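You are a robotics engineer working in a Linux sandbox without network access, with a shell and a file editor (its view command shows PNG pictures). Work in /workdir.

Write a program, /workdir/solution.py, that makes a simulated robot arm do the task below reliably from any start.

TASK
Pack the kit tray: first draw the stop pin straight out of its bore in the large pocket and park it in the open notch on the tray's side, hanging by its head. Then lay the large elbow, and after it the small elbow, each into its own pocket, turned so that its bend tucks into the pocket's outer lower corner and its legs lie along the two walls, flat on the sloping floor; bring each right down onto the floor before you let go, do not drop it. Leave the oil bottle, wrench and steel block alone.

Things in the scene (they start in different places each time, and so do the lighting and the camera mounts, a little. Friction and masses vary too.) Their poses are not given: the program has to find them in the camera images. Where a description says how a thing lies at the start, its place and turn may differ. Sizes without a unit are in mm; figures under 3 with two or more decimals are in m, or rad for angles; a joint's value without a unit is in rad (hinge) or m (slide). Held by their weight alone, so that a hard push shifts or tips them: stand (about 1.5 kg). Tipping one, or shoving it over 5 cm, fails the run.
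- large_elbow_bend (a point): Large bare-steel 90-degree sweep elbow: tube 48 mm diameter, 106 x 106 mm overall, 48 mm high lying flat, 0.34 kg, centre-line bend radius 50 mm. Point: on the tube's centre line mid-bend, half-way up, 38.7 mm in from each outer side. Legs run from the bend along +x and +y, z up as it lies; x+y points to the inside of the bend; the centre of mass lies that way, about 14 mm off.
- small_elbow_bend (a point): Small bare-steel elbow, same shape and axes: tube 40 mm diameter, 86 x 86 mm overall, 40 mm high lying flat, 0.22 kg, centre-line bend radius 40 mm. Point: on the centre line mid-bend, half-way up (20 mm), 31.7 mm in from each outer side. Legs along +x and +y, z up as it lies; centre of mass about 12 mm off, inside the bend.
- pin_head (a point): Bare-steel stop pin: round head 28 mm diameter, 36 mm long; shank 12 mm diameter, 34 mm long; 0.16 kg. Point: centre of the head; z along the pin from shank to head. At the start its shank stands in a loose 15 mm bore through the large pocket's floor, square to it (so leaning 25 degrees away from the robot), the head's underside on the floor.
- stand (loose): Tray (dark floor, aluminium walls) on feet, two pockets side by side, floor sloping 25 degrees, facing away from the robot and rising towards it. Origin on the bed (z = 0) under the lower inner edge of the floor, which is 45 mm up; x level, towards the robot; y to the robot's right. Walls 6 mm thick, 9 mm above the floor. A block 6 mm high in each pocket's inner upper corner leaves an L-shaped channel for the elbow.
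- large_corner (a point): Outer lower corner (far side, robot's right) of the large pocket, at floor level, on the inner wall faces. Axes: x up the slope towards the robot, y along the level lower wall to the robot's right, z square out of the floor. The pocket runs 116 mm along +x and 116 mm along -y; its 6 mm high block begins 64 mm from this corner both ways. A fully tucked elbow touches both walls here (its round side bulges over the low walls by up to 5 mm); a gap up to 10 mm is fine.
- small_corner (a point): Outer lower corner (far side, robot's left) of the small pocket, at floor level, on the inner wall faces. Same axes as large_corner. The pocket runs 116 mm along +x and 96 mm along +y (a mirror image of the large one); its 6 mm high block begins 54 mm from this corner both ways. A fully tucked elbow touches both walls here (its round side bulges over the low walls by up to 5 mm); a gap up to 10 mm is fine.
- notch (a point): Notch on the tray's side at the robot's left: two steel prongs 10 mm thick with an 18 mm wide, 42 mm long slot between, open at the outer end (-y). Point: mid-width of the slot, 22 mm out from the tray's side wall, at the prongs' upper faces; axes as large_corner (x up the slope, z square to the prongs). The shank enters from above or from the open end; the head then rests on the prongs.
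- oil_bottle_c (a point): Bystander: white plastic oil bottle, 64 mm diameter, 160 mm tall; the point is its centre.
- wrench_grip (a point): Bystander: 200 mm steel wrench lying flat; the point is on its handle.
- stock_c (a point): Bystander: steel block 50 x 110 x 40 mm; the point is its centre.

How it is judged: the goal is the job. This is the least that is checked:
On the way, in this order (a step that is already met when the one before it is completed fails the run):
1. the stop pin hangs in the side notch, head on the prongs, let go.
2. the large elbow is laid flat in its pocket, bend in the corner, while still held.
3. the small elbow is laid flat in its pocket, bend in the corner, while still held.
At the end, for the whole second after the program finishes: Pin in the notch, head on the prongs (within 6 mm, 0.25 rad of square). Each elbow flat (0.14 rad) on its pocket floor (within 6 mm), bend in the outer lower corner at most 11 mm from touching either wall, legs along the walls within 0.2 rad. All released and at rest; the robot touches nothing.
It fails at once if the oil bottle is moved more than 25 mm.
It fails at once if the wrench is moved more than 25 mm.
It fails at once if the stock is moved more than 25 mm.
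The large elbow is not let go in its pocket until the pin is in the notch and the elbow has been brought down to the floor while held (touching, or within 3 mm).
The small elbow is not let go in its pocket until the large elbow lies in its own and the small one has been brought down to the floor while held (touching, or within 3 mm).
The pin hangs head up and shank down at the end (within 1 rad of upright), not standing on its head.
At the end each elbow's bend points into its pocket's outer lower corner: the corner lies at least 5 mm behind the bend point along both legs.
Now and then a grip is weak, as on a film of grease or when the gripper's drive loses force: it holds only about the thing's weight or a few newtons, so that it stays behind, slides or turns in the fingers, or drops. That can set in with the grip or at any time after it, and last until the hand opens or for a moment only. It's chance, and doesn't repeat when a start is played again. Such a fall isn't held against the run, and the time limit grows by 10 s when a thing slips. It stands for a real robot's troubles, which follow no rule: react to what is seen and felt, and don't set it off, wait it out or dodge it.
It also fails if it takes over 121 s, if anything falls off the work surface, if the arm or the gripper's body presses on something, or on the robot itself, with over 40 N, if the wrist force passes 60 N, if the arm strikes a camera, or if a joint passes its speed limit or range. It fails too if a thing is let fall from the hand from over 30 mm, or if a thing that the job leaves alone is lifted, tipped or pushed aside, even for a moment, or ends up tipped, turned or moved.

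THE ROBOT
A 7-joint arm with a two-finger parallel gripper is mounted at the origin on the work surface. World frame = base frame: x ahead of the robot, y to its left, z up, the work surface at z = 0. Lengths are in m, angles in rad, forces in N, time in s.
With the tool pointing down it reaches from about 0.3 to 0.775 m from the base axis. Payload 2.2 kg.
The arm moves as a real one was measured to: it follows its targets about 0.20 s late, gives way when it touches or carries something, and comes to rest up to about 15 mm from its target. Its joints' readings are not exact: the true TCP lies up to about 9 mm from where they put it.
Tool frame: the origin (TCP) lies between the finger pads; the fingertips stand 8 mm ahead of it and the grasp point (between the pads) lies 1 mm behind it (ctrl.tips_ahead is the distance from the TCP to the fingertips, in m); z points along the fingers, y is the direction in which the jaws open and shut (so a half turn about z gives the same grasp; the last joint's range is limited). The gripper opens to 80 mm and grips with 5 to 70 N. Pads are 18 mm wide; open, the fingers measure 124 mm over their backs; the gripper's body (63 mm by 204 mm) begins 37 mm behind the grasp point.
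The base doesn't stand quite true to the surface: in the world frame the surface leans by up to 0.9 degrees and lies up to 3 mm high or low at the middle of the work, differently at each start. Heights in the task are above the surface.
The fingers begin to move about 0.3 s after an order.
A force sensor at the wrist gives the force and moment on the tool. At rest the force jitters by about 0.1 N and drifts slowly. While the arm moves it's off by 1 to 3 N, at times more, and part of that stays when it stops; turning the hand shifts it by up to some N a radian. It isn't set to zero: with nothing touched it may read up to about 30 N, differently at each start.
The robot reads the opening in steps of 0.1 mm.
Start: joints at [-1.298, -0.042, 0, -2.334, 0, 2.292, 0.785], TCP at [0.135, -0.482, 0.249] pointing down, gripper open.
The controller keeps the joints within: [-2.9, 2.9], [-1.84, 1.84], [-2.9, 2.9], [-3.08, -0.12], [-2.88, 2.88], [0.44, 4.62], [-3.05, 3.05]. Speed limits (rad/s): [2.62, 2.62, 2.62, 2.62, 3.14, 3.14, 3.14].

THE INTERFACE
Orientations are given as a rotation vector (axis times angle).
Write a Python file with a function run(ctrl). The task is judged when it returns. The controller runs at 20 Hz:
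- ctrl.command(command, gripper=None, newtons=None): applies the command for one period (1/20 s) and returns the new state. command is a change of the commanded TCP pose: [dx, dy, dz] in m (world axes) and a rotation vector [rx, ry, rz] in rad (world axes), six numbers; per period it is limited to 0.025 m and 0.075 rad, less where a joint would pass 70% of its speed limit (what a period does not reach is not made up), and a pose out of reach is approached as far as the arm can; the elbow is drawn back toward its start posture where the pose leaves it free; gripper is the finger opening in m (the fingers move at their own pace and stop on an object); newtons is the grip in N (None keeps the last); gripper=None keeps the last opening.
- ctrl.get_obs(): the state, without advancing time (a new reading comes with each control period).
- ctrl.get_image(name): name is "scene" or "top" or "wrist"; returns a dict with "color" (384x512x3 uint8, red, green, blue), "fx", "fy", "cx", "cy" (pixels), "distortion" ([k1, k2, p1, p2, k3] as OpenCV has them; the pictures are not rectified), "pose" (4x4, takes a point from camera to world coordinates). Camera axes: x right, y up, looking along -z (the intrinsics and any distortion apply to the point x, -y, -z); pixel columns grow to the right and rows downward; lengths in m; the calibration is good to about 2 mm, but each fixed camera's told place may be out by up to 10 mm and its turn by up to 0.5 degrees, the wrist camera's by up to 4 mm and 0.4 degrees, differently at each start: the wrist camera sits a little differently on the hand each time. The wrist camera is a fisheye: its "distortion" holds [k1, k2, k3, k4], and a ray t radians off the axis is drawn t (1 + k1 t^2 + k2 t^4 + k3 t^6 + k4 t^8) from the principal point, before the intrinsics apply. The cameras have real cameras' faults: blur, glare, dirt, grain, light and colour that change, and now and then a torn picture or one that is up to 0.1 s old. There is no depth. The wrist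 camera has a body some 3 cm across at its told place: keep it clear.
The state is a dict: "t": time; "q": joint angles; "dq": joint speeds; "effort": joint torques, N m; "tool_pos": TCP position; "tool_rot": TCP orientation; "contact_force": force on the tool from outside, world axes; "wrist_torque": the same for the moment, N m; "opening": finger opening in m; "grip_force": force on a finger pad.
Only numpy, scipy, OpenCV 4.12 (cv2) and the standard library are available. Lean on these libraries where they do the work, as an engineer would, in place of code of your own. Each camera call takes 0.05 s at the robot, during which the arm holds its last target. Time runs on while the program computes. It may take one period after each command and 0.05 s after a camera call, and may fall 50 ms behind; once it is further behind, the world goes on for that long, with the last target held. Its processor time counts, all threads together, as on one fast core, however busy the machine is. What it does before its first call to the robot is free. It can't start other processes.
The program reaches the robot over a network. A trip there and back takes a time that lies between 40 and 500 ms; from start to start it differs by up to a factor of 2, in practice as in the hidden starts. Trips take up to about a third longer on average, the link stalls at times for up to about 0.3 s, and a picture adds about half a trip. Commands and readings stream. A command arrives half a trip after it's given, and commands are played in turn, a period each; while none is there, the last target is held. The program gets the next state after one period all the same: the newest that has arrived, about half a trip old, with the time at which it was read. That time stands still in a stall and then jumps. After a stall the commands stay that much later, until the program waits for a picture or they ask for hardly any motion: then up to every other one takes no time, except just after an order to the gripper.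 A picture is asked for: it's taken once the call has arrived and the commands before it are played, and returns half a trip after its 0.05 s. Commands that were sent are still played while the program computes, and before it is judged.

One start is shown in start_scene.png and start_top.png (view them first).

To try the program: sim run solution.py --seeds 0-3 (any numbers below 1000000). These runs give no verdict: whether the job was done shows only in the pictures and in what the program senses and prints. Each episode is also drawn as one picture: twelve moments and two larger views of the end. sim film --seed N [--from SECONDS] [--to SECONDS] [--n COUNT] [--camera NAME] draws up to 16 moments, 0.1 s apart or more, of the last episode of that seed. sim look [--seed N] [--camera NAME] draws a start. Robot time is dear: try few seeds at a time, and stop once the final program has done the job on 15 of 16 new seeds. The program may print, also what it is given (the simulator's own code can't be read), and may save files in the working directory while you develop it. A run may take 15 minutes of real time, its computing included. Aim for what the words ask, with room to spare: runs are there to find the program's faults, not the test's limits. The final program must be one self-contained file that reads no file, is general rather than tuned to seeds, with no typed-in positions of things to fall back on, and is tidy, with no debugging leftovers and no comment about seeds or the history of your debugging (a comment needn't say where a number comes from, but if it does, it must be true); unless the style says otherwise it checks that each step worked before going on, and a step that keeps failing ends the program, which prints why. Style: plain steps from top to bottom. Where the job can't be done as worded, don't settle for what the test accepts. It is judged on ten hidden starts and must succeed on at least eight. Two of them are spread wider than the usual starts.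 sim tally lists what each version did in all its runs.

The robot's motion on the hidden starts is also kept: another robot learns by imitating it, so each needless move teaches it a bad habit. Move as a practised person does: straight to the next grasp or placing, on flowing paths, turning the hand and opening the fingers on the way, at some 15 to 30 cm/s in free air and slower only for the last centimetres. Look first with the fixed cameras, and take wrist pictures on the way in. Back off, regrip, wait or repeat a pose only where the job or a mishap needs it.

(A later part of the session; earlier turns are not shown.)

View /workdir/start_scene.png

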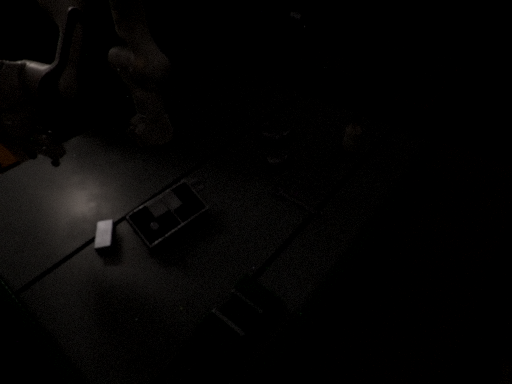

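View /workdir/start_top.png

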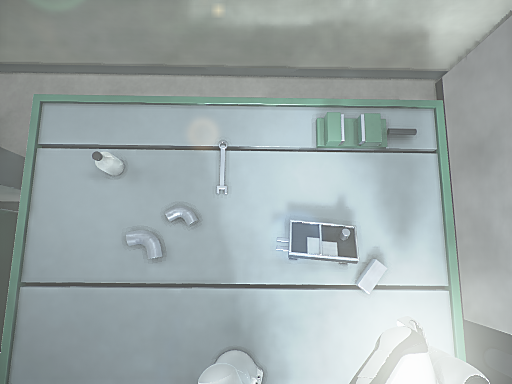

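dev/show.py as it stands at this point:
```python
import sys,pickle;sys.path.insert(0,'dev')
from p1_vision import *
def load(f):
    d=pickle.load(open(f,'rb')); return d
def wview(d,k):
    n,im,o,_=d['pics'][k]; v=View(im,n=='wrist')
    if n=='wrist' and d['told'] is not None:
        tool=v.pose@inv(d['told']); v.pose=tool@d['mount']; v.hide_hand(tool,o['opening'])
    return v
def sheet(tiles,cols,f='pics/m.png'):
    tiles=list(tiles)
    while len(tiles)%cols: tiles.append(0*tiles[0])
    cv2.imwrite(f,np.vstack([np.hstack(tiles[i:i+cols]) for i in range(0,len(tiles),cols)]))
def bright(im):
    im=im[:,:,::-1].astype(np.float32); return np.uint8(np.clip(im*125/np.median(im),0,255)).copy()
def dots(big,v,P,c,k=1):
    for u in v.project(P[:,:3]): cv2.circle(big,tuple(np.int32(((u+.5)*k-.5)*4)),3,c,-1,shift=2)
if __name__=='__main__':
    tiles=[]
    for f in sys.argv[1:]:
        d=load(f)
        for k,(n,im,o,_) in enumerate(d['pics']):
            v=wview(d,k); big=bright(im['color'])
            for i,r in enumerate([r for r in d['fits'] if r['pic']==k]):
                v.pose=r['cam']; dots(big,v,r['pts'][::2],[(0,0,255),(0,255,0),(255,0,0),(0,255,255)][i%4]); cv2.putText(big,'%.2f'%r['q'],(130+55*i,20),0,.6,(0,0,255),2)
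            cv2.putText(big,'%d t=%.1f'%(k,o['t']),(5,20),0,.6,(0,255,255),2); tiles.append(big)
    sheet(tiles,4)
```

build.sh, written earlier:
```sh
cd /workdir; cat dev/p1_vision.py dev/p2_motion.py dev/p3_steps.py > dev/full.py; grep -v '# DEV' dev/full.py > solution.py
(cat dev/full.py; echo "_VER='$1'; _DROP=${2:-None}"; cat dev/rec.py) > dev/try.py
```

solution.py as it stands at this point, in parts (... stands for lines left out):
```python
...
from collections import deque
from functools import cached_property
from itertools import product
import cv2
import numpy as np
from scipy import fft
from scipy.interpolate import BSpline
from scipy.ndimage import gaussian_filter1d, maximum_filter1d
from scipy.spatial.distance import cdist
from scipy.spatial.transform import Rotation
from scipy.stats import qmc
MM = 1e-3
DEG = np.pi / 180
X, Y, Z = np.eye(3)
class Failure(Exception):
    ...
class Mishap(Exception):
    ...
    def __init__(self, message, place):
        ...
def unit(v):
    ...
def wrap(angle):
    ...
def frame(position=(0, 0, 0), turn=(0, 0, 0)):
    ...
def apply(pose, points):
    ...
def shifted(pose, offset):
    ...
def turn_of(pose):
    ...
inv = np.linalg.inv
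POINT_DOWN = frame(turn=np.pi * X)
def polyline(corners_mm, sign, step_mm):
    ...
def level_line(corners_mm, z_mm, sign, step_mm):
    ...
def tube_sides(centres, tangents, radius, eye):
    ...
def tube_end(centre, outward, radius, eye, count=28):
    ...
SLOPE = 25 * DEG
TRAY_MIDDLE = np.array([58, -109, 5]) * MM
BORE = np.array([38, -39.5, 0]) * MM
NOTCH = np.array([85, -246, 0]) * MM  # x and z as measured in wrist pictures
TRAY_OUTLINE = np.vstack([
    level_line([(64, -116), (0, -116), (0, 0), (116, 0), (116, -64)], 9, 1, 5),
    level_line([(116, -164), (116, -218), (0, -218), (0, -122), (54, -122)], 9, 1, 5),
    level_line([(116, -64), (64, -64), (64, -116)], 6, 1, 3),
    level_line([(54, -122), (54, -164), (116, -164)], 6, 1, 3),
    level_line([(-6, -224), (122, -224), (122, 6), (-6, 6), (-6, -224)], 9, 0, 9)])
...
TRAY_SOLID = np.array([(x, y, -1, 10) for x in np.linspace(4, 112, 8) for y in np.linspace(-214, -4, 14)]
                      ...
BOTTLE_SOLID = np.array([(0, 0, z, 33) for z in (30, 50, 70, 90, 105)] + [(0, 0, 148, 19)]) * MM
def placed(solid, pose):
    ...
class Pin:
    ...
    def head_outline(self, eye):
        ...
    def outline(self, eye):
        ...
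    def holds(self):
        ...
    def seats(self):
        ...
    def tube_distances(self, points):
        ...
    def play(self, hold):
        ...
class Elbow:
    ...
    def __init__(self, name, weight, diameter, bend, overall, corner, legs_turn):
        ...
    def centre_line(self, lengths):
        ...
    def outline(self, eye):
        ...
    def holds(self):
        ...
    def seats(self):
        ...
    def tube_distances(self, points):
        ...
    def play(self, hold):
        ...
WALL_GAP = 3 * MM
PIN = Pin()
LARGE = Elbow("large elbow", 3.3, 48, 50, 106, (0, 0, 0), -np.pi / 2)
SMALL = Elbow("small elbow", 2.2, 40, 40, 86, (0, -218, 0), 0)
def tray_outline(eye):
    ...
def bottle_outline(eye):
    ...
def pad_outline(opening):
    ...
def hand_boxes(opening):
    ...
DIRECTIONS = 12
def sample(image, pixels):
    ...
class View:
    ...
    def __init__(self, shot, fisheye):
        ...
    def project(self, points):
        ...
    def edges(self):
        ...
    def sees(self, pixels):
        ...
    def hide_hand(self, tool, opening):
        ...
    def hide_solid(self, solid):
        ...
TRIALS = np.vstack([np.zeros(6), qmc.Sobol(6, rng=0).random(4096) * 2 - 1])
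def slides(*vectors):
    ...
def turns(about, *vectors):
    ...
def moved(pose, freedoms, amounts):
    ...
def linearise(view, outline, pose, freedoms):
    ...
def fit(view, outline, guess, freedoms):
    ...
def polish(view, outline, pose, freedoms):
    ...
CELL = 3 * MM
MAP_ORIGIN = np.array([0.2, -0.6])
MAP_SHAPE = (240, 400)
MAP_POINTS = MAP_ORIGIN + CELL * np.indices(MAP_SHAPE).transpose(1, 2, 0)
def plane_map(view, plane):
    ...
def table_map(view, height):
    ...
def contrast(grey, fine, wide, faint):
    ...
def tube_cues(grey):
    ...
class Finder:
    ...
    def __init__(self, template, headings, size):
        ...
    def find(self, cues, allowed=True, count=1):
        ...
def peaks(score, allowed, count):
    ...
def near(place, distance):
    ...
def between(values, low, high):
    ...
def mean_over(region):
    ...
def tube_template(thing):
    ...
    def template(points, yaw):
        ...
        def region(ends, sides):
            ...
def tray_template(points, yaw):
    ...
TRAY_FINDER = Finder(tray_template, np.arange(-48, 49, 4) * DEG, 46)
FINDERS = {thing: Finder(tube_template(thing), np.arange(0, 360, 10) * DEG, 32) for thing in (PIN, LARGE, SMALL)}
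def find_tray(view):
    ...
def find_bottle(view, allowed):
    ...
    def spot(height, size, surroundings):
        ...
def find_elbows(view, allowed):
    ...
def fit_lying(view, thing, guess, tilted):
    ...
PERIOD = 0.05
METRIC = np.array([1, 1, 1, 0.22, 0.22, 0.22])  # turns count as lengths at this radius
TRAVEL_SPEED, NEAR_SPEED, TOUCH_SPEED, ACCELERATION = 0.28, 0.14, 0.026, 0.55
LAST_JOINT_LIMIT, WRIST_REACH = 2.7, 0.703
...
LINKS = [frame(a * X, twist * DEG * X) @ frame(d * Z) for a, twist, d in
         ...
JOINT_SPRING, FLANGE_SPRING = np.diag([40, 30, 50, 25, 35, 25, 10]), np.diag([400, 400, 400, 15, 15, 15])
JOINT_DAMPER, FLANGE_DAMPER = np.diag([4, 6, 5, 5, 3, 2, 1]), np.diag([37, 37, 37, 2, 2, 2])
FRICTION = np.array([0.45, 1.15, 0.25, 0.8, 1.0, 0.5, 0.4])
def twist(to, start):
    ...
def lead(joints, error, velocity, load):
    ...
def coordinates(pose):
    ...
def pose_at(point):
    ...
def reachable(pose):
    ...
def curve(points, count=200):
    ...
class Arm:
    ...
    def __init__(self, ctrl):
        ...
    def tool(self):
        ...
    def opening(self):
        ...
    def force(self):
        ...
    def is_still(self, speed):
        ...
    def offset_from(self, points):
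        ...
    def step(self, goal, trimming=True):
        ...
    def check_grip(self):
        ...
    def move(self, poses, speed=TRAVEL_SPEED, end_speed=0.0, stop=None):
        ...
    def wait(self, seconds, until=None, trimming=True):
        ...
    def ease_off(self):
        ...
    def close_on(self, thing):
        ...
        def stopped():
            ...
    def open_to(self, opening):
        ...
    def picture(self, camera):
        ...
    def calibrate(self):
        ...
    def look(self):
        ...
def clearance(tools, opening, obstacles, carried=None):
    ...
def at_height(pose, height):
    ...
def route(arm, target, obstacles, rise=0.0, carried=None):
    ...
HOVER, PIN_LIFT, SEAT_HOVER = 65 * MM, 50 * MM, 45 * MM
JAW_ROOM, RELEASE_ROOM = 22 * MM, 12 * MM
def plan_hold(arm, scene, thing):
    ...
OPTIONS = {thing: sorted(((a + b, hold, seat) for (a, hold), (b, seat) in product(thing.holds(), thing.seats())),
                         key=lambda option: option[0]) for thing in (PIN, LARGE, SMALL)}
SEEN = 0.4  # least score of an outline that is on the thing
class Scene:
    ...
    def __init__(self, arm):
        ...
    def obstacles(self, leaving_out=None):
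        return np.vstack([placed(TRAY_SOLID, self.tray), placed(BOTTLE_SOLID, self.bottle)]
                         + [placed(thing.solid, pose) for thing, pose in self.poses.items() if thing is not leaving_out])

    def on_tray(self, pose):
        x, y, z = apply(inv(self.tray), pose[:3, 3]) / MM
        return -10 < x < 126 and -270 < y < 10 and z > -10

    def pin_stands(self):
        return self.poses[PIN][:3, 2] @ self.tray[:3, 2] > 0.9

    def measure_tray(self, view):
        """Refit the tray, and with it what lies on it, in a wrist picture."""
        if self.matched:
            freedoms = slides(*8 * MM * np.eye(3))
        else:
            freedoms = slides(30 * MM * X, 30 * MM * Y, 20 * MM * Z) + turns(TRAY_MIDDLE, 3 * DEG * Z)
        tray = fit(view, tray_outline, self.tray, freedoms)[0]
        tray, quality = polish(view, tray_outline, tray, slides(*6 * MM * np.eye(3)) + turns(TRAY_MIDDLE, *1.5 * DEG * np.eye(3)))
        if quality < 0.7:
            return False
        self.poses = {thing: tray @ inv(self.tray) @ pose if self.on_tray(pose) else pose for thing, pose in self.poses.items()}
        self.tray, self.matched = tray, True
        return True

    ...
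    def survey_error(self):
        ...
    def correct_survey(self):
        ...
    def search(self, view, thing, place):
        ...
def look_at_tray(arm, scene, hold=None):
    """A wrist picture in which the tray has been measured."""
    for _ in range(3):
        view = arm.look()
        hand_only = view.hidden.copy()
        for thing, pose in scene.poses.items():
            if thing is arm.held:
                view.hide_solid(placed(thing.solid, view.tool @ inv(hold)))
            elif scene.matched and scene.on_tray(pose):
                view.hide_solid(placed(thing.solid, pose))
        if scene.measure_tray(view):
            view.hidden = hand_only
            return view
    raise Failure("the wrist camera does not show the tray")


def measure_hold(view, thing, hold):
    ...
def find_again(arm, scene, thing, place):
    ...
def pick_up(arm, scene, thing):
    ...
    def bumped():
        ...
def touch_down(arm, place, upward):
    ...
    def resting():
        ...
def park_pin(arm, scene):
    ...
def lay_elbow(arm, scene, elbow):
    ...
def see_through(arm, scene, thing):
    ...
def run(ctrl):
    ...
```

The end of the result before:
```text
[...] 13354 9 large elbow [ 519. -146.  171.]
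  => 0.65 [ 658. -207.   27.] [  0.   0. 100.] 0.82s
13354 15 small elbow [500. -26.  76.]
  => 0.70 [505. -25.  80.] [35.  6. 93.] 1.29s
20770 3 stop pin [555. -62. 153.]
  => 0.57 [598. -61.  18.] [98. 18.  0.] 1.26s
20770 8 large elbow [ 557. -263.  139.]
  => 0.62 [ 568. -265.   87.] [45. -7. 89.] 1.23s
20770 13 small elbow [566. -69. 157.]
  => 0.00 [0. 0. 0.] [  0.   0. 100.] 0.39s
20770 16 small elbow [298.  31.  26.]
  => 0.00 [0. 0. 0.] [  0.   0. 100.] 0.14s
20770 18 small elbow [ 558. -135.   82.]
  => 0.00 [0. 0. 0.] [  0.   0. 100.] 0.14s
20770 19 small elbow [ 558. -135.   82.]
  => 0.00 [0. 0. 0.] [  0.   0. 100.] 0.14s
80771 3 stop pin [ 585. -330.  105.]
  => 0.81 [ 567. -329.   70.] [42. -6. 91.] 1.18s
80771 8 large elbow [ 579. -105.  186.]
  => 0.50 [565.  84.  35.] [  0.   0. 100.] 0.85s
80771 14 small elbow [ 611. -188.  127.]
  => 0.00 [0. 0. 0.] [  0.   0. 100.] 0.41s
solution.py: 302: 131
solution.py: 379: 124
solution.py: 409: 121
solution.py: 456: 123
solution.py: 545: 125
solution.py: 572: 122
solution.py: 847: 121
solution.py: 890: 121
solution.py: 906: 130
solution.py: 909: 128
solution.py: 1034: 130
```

```bash
cd /workdir && awk 'length>120{print FNR": "$0}' solution.py; wc -l solution.py; python3 -c "import pyflakes" ; grep -n "print(" solution.py
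```

```text
302:             grey, tint, sharp_grey, sharp_tint = cv2.split(cv2.filter2D(cv2.addWeighted(dx, c, dy, s, 0), -1, along / along.sum()))
379:             direction = np.int32(np.round(np.arctan2(normals[:, 1], normals[:, 0]) / np.pi * DIRECTIONS)) % (2 * DIRECTIONS)
409:         design = np.vstack([np.c_[np.sum(rates * normals, axis=2).T, signs] * weights[:, None], 2.5 * np.eye(count + 1)])
456:         self.spectra = np.array([fft.rfft2(np.float32(template(grid @ frame(turn=yaw * Z)[:2, :2], yaw)), MAP_SHAPE).conj()
545:     best = max(((a, b) for a, b in pairs if np.linalg.norm(a[1] - b[1]) > 50 * MM), key=lambda pair: pair[0][0] + pair[1][0])
572:          [(0, 0, 0.333), (0, -90, 0), (0, 90, 0.316), (0.0825, 90, 0), (-0.0825, -90, 0.384), (0, 90, 0), (0.088, 90, 0)]]
847:             lifted = [shifted(pick, PIN_LIFT * (normal if scene.pin_stands() else Z)), shifted(place, PIN_LIFT * normal)]
890:                          + [placed(thing.solid, pose) for thing, pose in self.poses.items() if thing is not leaving_out])
906:         tray, quality = polish(view, tray_outline, tray, slides(*6 * MM * np.eye(3)) + turns(TRAY_MIDDLE, *1.5 * DEG * np.eye(3)))
909:         self.poses = {thing: tray @ inv(self.tray) @ pose if self.on_tray(pose) else pose for thing, pose in self.poses.items()}
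1034:     touched = (not arm.move([shifted(place, 28 * MM * upward), shifted(place, 4 * MM * upward)], NEAR_SPEED, TOUCH_SPEED, resting)
1146 solution.py
1129:            print(f"{arm.state['t']:.1f} s: {mishap}")
1144:        print("The tray is packed.")
1146:        print(f"Stopped: {failure}.")
```

```bash
cd /workdir && python3 - <<'E'
def rep(p,*pairs):
    s=open(p).read()
    for a,b in pairs:
        assert s.count(a)==1,a
        s=s.replace(a,b)
    open(p,'w').write(s)
rep('dev/p1_vision.py',
("            grey, tint, sharp_grey, sharp_tint = cv2.split(cv2.filter2D(cv2.addWeighted(dx, c, dy, s, 0), -1, along / along.sum()))",
 "            slopes = cv2.filter2D(cv2.addWeighted(dx, c, dy, s, 0), -1, along / along.sum())\n            grey, tint, sharp_grey, sharp_tint = cv2.split(slopes)"),
("            direction = np.int32(np.round(np.arctan2(normals[:, 1], normals[:, 0]) / np.pi * DIRECTIONS)) % (2 * DIRECTIONS)",
 "            angles = np.arctan2(normals[:, 1], normals[:, 0])\n            direction = np.int32(np.round(angles / np.pi * DIRECTIONS)) % (2 * DIRECTIONS)"),
("        design = np.vstack([np.c_[np.sum(rates * normals, axis=2).T, signs] * weights[:, None], 2.5 * np.eye(count + 1)])",
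 "        effects = np.c_[np.sum(rates * normals, axis=2).T, signs]\n        design = np.vstack([effects * weights[:, None], 2.5 * np.eye(count + 1)])"),
("""        self.spectra = np.array([fft.rfft2(np.float32(template(grid @ frame(turn=yaw * Z)[:2, :2], yaw)), MAP_SHAPE).conj()
                                 for yaw in headings])""",
 """        templates = [template(grid @ frame(turn=yaw * Z)[:2, :2], yaw) for yaw in headings]
        self.spectra = fft.rfft2(np.float32(templates), MAP_SHAPE).conj()"""),
("    best = max(((a, b) for a, b in pairs if np.linalg.norm(a[1] - b[1]) > 50 * MM), key=lambda pair: pair[0][0] + pair[1][0])",
 "    apart = [(a, b) for a, b in pairs if np.linalg.norm(a[1] - b[1]) > 50 * MM]\n    best = max(apart, key=lambda pair: pair[0][0] + pair[1][0])"))
rep('dev/p2_motion.py',
("""         [(0, 0, 0.333), (0, -90, 0), (0, 90, 0.316), (0.0825, 90, 0), (-0.0825, -90, 0.384), (0, 90, 0), (0.088, 90, 0)]]""",
 """         [(0, 0, 0.333), (0, -90, 0), (0, 90, 0.316), (0.0825, 90, 0),
          (-0.0825, -90, 0.384), (0, 90, 0), (0.088, 90, 0)]]"""),
("            lifted = [shifted(pick, PIN_LIFT * (normal if scene.pin_stands() else Z)), shifted(place, PIN_LIFT * normal)]",
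 "            upward = normal if scene.pin_stands() else Z\n            lifted = [shifted(pick, PIN_LIFT * upward), shifted(place, PIN_LIFT * normal)]"))
rep('dev/p3_steps.py',
("""        return np.vstack([placed(TRAY_SOLID, self.tray), placed(BOTTLE_SOLID, self.bottle)]
                         + [placed(thing.solid, pose) for thing, pose in self.poses.items() if thing is not leaving_out])""",
"""        things = [placed(thing.solid, pose) for thing, pose in self.poses.items() if thing is not leaving_out]
        return np.vstack([placed(TRAY_SOLID, self.tray), placed(BOTTLE_SOLID, self.bottle)] + things)"""),
("        tray, quality = polish(view, tray_outline, tray, slides(*6 * MM * np.eye(3)) + turns(TRAY_MIDDLE, *1.5 * DEG * np.eye(3)))",
 "        freedoms = slides(*6 * MM * np.eye(3)) + turns(TRAY_MIDDLE, *1.5 * DEG * np.eye(3))\n        tray, quality = polish(view, tray_outline, tray, freedoms)"),
("        self.poses = {thing: tray @ inv(self.tray) @ pose if self.on_tray(pose) else pose for thing, pose in self.poses.items()}",
 "        change = tray @ inv(self.tray)\n        self.poses = {thing: change @ pose if self.on_tray(pose) else pose for thing, pose in self.poses.items()}"),
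("    touched = (not arm.move([shifted(place, 28 * MM * upward), shifted(place, 4 * MM * upward)], NEAR_SPEED, TOUCH_SPEED, resting)",
 "    approach = [shifted(place, 28 * MM * upward), shifted(place, 4 * MM * upward)]\n    touched = (not arm.move(approach, NEAR_SPEED, TOUCH_SPEED, resting)"))
E
sh dev/build.sh e "{13354:(1.6,0,0),20770:(2.2,0,1.0)}"; awk 'length>120' solution.py; python3 -m pyflakes solution.py; sim run dev/try.py --seeds 9,6
```

```text
seed 9: ran (50.68 s, 3.08 s of it while the program computed)
  peaks (forces smoothed over 0.04 s; joint_speed as a share of its limit): {'wrist_N': 19.94, 'joint_speed': 0.54}
  printed:
    survey 1.53 0.55 1.13
      tray 0.89 [ 4.3  9.7 -0.3] [ 1.3  0.3 -1. ]
    stop pin 0.71 [ 0.3  0.1 -0.1] hold [ 0.  0. 25.] [ 0.  0. -1.]
      grasp t=6.9 27.3 [ 0.2 -1.5  1.6]
    INJECT stop pin [470.3  29.2 148.5]
      tray 0.95 [ 1.1 -2.1  5.3] [-0.4  0.4  0.1]
      held 0.33 0.41 [-2.4 -0.3  3.9 -0.   0.  -0. ] [-10.2  -0.5   7.2   0.   14.2  -0. ]
    10.1 s: the stop pin slipped from the fingers
       cand False [509.  39.] 1.10 0.58 1.00
       cand False [353.  84.] 0.85 0.29 1.00
      found 0.59 (array([510.8,  37.3,  21.5]), array([1. , 0.1, 0. ]))
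    stop pin 0.55 [-2.  -2.8 -5.6] hold [ 4.  0. 18.] [-0.8  0.  -0.6]
      grasp t=16.1 27.4 [-0.1  0.9  2.8]
      tray 0.84 [ 2.7 -6.3 -1.5] [-0.7 -0.2  1.3]
      held 0.53 0.62 [ 1.8 -0.1  1.1 -0.  -0.  -0. ] [-3.8  0.2 -0.3 -0.   8.9 -0. ]
      down t=21.9 True [ 0.5 -1.5 -0.2] [ 0.4  1.1 -0.1] 4.9 N
      tray 0.88 [ 0.3 -1.2 -0.5] [-0.1  0.8  0. ]
    parked 0.61 [-2.9 -0.7  0. ]
    large elbow 0.60 [-0.7 -9.5 -3.1] hold [-0.  0.  0.] [-0. -0. -1.]
      grasp t=28.3 48.3 [ 0.3  1.3 -0.4]
      tray 0.95 [-2.7 10.1 -1.8] [ 1.  -0.6 -0.6]
      held 0.65 0.70 [-1.6  1.7  1.9 -0.  -0.  -2.7] [-1.6  1.5  3.7  0.7 -1.5 -2.5]
      down t=33.7 True [ 3.1  1.5 -0.4] [-0.1 -0.  -0.1] 6.3 N
      tucked [-2.8 -4.   0.7]
      tray 0.95 [-0.7  3.4 -0.2] [ 0.6 -0.5 -0.1]
    laid 0.67 [-0.5 -4.5 -0.7] [-0.  -0.   2.2]
    small elbow 0.60 [ 0.8 -5.3 -2.4] hold [-0.  0.  0.] [ 0.  0. -1.]
      grasp t=41.6 41.0 [0.6 0.3 1.3]
      tray 0.92 [ 1.2 -1.4  2.3] [-0.4 -0.  -0. ]
      held 0.61 0.62 [ 1.1 -1.4  1.4 -0.   0.   2.5] [ 0.8 -1.5  0.8  0.4  3.3  2.2]
      down t=45.9 True [ 2.4 -2.1 -0.1] [ 0.3 -0.  -0. ] 7.7 N
      tucked [-3.9 -3.   0.3]
      tray 0.98 [-0.4  0.7 -0. ] [ 0.2 -0.5 -0. ]
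    laid 0.62 [-3.8 -1.5 -1.2] [-0.   0.  -3.1]
    The tray is packed.
    key 13354
seed 6: ran (26.57 s, 2.56 s of it while the program computed)
  peaks (forces smoothed over 0.04 s; joint_speed as a share of its limit): {'wrist_N': 29.66, 'joint_speed': 0.69}
  printed:
    survey 1.54 0.63 1.19
      tray 0.93 [-6.4  5.5  8.1] [ 1.  -0.3 -0.9]
    stop pin 0.66 [-0.2 -0.3  0.1] hold [ 0.  0. 25.] [ 0.  0. -1.]
      grasp t=5.8 27.3 [ 1.5 -0.5  1.4]
      tray 0.88 [ 2.4 -1.9  3.5] [-0.1  0.4  0.3]
      held 0.48 0.49 [ 2.3 -0.  -1.5 -0.   0.   0. ] [ 3.5 -0.1 -2.8 -0.   1.1  0. ]
    INJECT stop pin [545.5 -58.3 146. ]
    9.2 s: the stop pin slipped from the fingers
       cand False [722. -39.] 0.97 0.50 0.67
       cand False [ 350. -171.] 0.94 0.43 0.17
       cand False [ 593. -123.] 0.93 0.52 1.00
      found 0.51 (array([ 584.6, -122.6,   21.6]), array([0.1, 1. , 0. ]))
    stop pin 0.37 [  4.1 -11.    1. ] hold [ 4.  0. 18.] [-0.8  0.  -0.6]
    stop pin 0.37 [12.4 -4.2 -0.9] hold [ 4.  0. 18.] [-0.8  0.  -0.6]
    14.7 s: the stop pin is not where it was seen
       cand False [ 431. -129.] 0.90 0.52 1.00
       cand False [719. -42.] 0.86 0.52 1.00
      found 0.51 (array([ 437.9, -130.4,   22. ]), array([0.3, 1. , 0. ]))
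    stop pin 0.38 [17.2  4.9 -0.8] hold [ 4.  0. 18.] [-0.8  0.  -0.6]
    stop pin 0.38 [18.1  0.9 -2.4] hold [ 4.  0. 18.] [-0.8  0.  -0.6]
    19.8 s: the stop pin is not where it was seen
       cand True [497. -75.] 1.18 0.46 1.00
       cand False [533. -72.] 1.54 0.49 1.00
      found 0.57 (array([533.2, -76.6,  20.7]), array([-1. ,  0.1, -0. ]))
    stop pin 0.46 [11.   7.3 -0.1] hold [ 4.  0. 18.] [-0.7 -0.  -0.7]
    25.1 s: the fingers met something on the way down to the stop pin
    Stopped: the stop pin could not be placed in four tries.
    key 20770
seed 6 drawn, picture: /workdir/pics/film_22_6.png
seed 9 drawn, picture: /workdir/pics/film_22_9.png
2 run
```

```bash
cd /workdir && python3 dev/show.py data/re_20770.pkl
```

View /workdir/pics/m.png

View /workdir/pics/film_22_6.png

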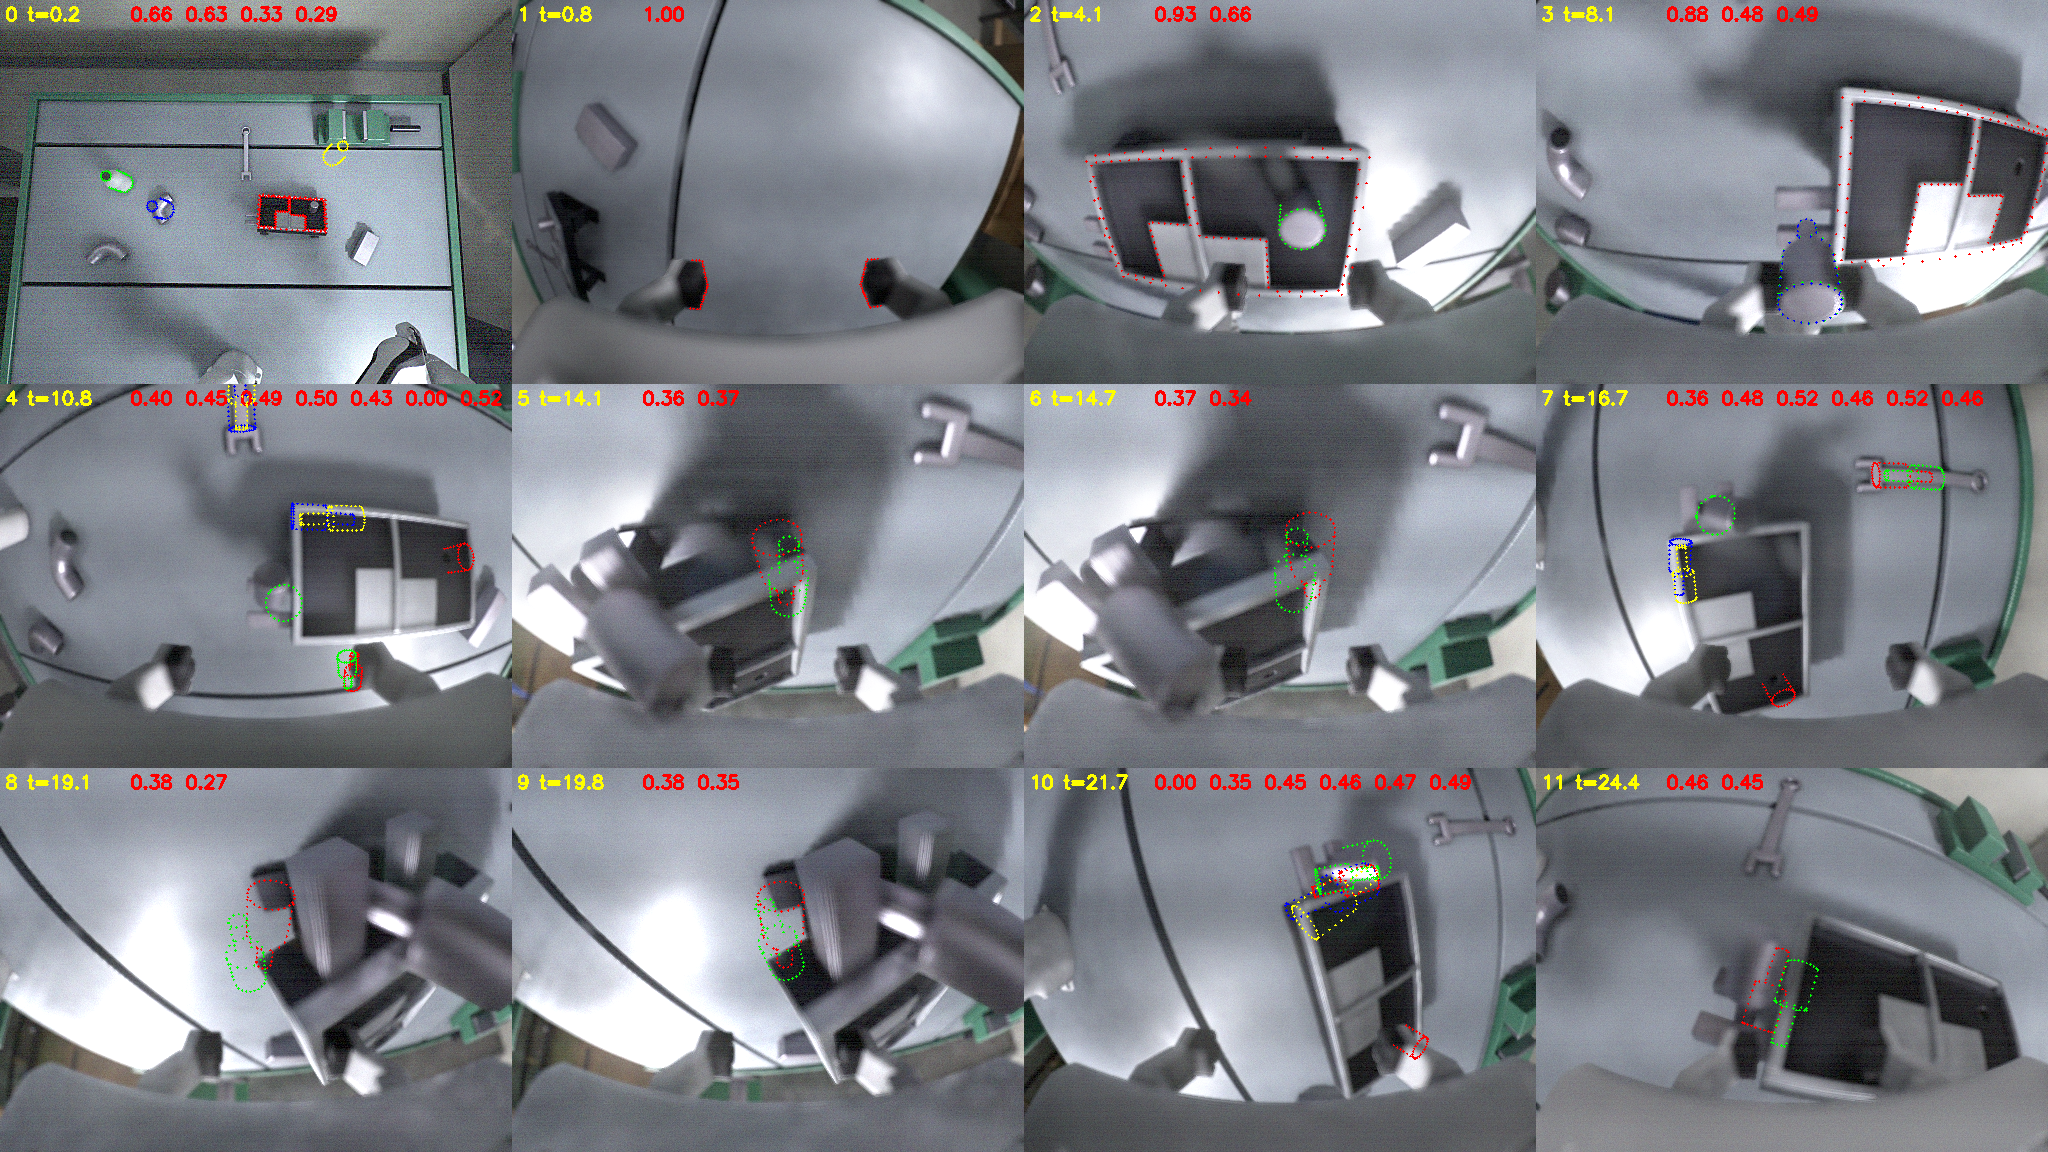

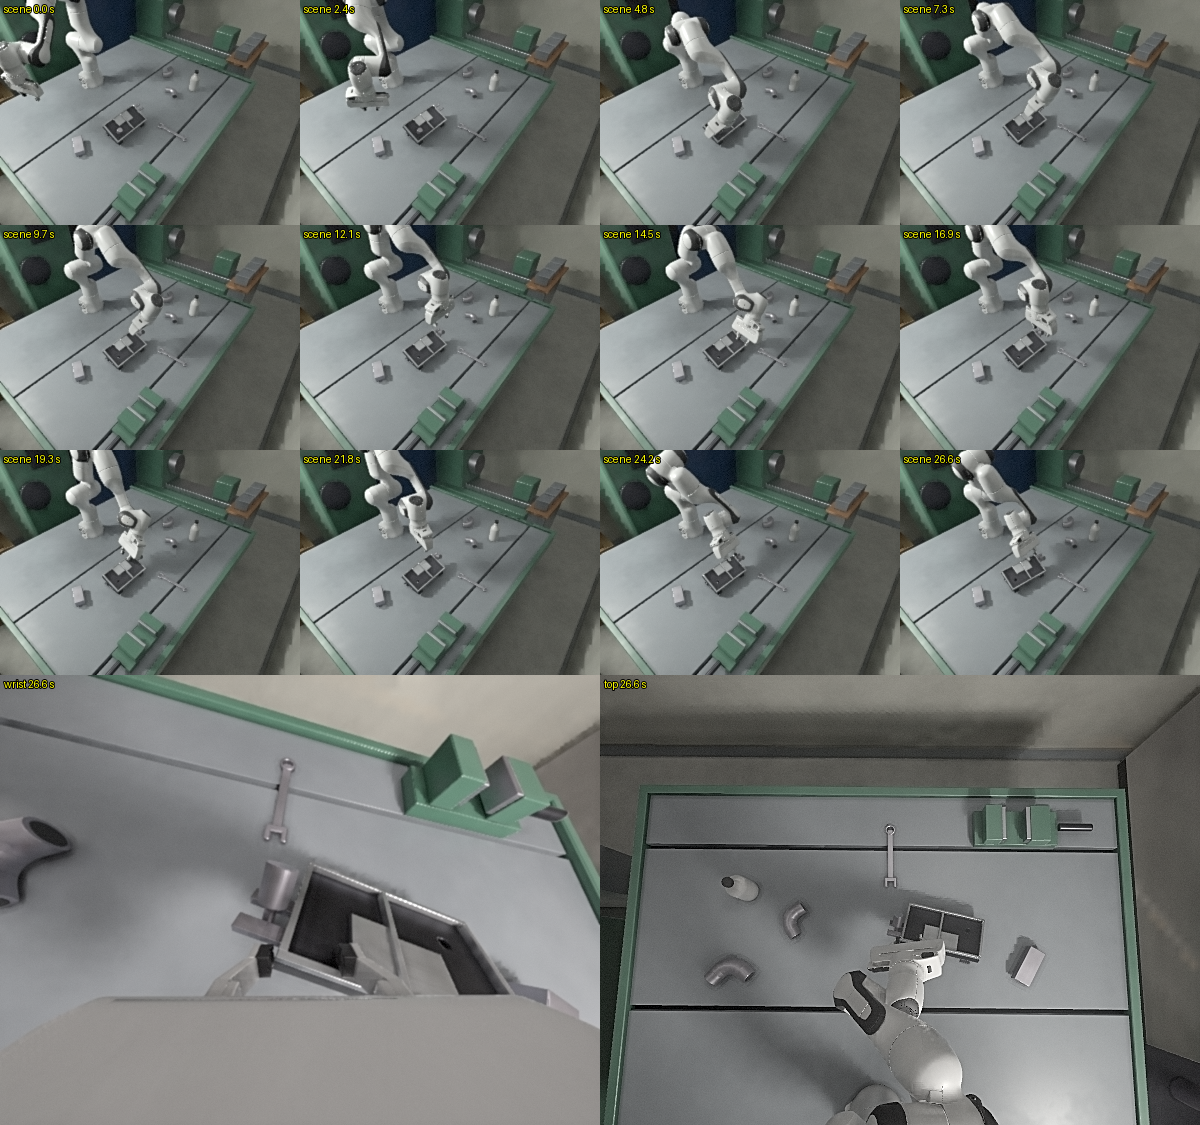

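```bash
cd /workdir && cat > dev/rep.py <<'E'
def rep(p,*pairs):
    s=open(p).read()
    for a,b in pairs:
        assert s.count(a)==1,a
        s=s.replace(a,b)
    open(p,'w').write(s)
E
cat >> dev/p1_vision.py <<'E'


def fit_standing(view, tray, hole):
    """Fit the pin in the bore or the notch: seated, or cocked downhill and caught part of the way in."""
    along_hole, seat = (10 if hole is NOTCH else 3) * MM * Y, tray @ frame(hole)
    seated = fit(view, PIN.head_outline, seat, slides(4 * MM * X, along_hole))
    cocked = fit(view, PIN.head_outline, seat @ frame(-5 * MM * Z, -14 * DEG * Y) @ frame(17 * MM * Z),
                 slides(3 * MM * X, along_hole, 12 * MM * Z) + turns(-17 * MM * Z, 14 * DEG * Y))
    return cocked if cocked[1] > seated[1] + 0.1 else seated
E
sh dev/build.sh e; cat > dev/t9.py <<'E'
import sys,glob;sys.path.insert(0,'dev')
import show,full
from full import *
np.set_printoptions(precision=1,suppress=True)
log=[];_f=full.fit
def f2(*a):
    r=_f(*a);log.append(r);return r
full.fit=f2
def view(d,k):
    nm,im,o,_=d['pics'][k]; v=View(im,True); tool=v.pose@inv(d['told']); v.pose=tool@d['mount']; v.hide_hand(tool,o['opening']);return v,im
tiles=[]
def go(d,f,k,tray,hole,tag,draw):
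    v,im=view(d,k); log.clear(); p,q=full.fit_standing(v,tray,hole)
    print(f[5:-4],k,tag,*['| %.2f %s %5.1f'%(s,(apply(inv(tray),P[:3,3])-hole)/MM,turn_of(inv(tray)@P)[1]/DEG) for P,s in log],'COCKED' if q!=log[0][1] else '')
    if draw:
        big=show.bright(im['color'])
        for (P,s),c in zip(log,((0,0,255),(0,255,0))): show.dots(big,v,apply(P,PIN.head_outline(apply(inv(P),v.pose[:3,3]))[:,:3]),c)
        tiles.append(big)
for f in sorted(glob.glob('data/r[b-z]_*.pkl')):
    d=show.load(f)
    for i,r in enumerate(d['fits']):
        if r['thing']=='stop pin' and r['who'] in('park_pin','pick_up') and d['fits'][i-1]['who']=='measure_tray':
            go(d,f,r['pic'],d['fits'][i-1]['pose'],NOTCH if r['who']=='park_pin' else BORE,r['who'],f.endswith('d_13354.pkl'))
    for k,n in d['notes']:
        if n.get('lost')=='stop pin':
            for h in (BORE,NOTCH): go(d,f,k-1,n['tray'],h,'lost '+'BN'[h is NOTCH],h is NOTCH and 'e_20770' in f)
show.sheet(tiles,3)
E
python3 dev/t9.py
```

View /workdir/pics/m.png

```text
rb_13354 2 park_pin | 0.27 [-2.1  2.3  0. ]   0.0 | 0.38 [-7.1  0.9  9. ] -26.4 COCKED
rb_13354 4 park_pin | 0.53 [-3.5  1.9  0. ]  -0.0 | 0.51 [-5.6  1.7 13. ] -20.2 
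rb_20770 2 park_pin | 0.33 [ 0.9  6.8 -0. ]  -0.0 | 0.33 [-3.3  0.4 22.5]  -6.6 
rb_20770 4 park_pin | 0.60 [-3.2  1.1  0. ]   0.0 | 0.56 [-0.5  2.   6.6]  -7.8 
rb_23058 2 park_pin | 0.40 [-3.2 -6.6 -0. ]   0.0 | 0.46 [-2.4  3.8 10.2] -13.1 
rb_23058 4 park_pin | 0.49 [-4.5  1.7  0. ]  -0.0 | 0.59 [-8.8  0.4 21.4] -22.4 COCKED
rb_54916 2 park_pin | 0.32 [1.  3.9 0. ]   0.0 | 0.48 [-5.5 -6.6 25.9] -10.4 COCKED
rb_54916 4 park_pin | 0.54 [-3.2  2.2  0. ]   0.0 | 0.59 [-8.4  1.  19.5] -20.6 
rb_64198 2 park_pin | 0.27 [ 0.4 -8.3 -0. ]  -0.0 | 0.42 [-3.8 -2.6 -1.8] -19.0 COCKED
rb_64198 4 park_pin | 0.57 [-1.6  4.4 -0. ]   0.0 | 0.56 [-7.  -0.3 16.3] -20.4 
rb_65773 2 park_pin | 0.29 [-0.2 10.   0. ]   0.0 | 0.37 [-8.1 -0.1  6.8] -25.2 
rb_65773 4 park_pin | 0.55 [-2.5  2.6  0. ]   0.0 | 0.57 [-8.9  0.4 23.4] -20.0 
rb_68557 2 park_pin | 0.28 [ 0.7  4.4 -0. ]   0.0 | 0.37 [-7.7  0.9  1.3] -30.0 
rb_68557 4 park_pin | 0.52 [-1.8  3.7  0. ]  -0.0 | 0.58 [-0.4  3.4  8.2]  -8.1 
rb_80771 2 park_pin | 0.28 [ 0.9 -7.3  0. ]   0.0 | 0.36 [-6.5 -0.3  9.5] -20.8 
rb_80771 4 park_pin | 0.51 [-0.7  1.2 -0. ]  -0.0 | 0.63 [-9.2  0.5 20.8] -20.0 COCKED
rc_21401 2 pick_up | 0.61 [-0.1  0.4  0. ]  -0.0 | 0.64 [ 3.4  0.7 -4.1]  -2.6 
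rc_21401 4 park_pin | 0.55 [-1.7  4.7  0. ]   0.0 | 0.54 [-1.2  2.7  8.2]  -7.3 
rc_48823 2 pick_up | 0.69 [-0.3  0.1  0. ]  -0.0 | 0.71 [ 3.   0.6 -2.4]  -2.7 
rc_48823 4 park_pin | 0.57 [-3.1  1.  -0. ]   0.0 | 0.59 [-9.2 -0.6 22.1] -23.7 
rc_49280 2 pick_up | 0.71 [-0.2  0.3  0. ]   0.0 | 0.73 [ 3.3  0.4 -3.3]  -3.2 
rc_49280 4 park_pin | 0.60 [-1.7  1.9  0. ]   0.0 | 0.62 [-10.4   1.3  20.4] -21.4 
rc_64198 2 pick_up | 0.69 [-0.3  0.5  0. ]   0.0 | 0.72 [ 3.1  0.4 -2.2]  -3.4 
rc_64198 4 park_pin | 0.54 [-3.   1.6  0. ]  -0.0 | 0.56 [-7.2 -0.1 15.1] -22.2 
rd_13354 2 pick_up | 0.72 [-0.2  0.   0. ]   0.0 | 0.71 [ 2.3  0.  -1.5]  -3.1 
rd_13354 7 park_pin | 0.41 [ 1.6 -1.5  0. ]  -0.0 | 0.58 [-0.4 -1.9  3. ] -14.7 COCKED
rd_13354 3 lost B | 0.32 [-0.8  2.3  0. ]   0.0 | 0.39 [-9.1  0.6 16.9] -22.5 
rd_13354 3 lost N | 0.44 [0.3 5.8 0. ]   0.0 | 0.49 [-3.8  8.8  5.5] -13.4 
rd_20770 2 pick_up | 0.66 [0.1 0.3 0. ]  -0.0 | 0.69 [ 2.6  0.3 -2.4]  -2.2 
rd_20770 6 park_pin | 0.63 [-0.2 -0.8  0. ]   0.0 | 0.62 [ 2.4 -0.9  1.1]  -4.2 
rd_20770 3 lost B | 0.37 [ 1.4 -1.2  0. ]  -0.0 | 0.41 [-4.2 -0.8  1.6] -18.5 
rd_20770 3 lost N | 0.42 [-4.3  3.5  0. ]  -0.0 | 0.43 [-1.5  4.6  8.9]  -9.3 
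rd_80771 2 pick_up | 0.70 [-0.2 -0.1  0. ]  -0.0 | 0.71 [ 2.7  0.2 -3.2]  -2.5 
rd_80771 4 pick_up | 0.70 [-0.3  0.2  0. ]  -0.0 | 0.71 [ 3.1  0.4 -2.4]  -3.6 
rd_80771 6 park_pin | 0.52 [-1.2  4.3  0. ]   0.0 | 0.65 [-8.3  0.9 20.8] -22.2 COCKED
rd_80771 3 lost B | 0.81 [0.3 0.2 0. ]  -0.0 | 0.82 [2.  0.3 3.8]  -3.1 
rd_80771 3 lost N | 0.37 [-3.8  0.9  0. ]  -0.0 | 0.41 [-3.   2.5  5.1] -14.0 
re_13354 2 pick_up | 0.71 [-0.3 -0.1  0. ]   0.0 | 0.71 [ 1.9 -0.  -1.1]  -3.2 
re_13354 7 park_pin | 0.61 [-2.9 -0.7  0. ]  -0.0 | 0.59 [ 0.6 -0.4  3.3]  -5.6 
re_13354 4 lost B | 0.32 [-1.7 -3.  -0. ]  -0.0 | 0.34 [-6.6  0.2 16.4] -14.5 
re_13354 4 lost N | 0.44 [2.6 7.3 0. ]  -0.0 | 0.44 [-1.7  6.6  5.2] -11.5 
re_20770 2 pick_up | 0.66 [0.1 0.3 0. ]   0.0 | 0.68 [ 2.6  0.3 -2.3]  -1.8 
re_20770 4 lost B | 0.40 [ 4.1 -1.4  0. ]  -0.0 | 0.41 [-3.8 -1.5 -1.2] -17.3 
re_20770 4 lost N | 0.45 [-1.4 10.1  0. ]  -0.0 | 0.50 [-5.9  0.1  6.3] -22.8 
re_20770 7 lost B | 0.36 [ 2.4 -1.6  0. ]  -0.0 | 0.41 [-1.8 -1.3 -0.1] -13.5 
re_20770 7 lost N | 0.48 [-3.7  4.8  0. ]  -0.0 | 0.45 [-1.5  1.2  4.4] -11.8 
re_20770 10 lost B | 0.00 [-0. -0.  0.]  -0.0 | 0.43 [ 0.8  0.4 -4.5] -12.9 COCKED
re_20770 10 lost N | 0.35 [-0.6  3.6  0. ]  -0.0 | 0.40 [0.3 2.2 3.2]  -7.3
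```

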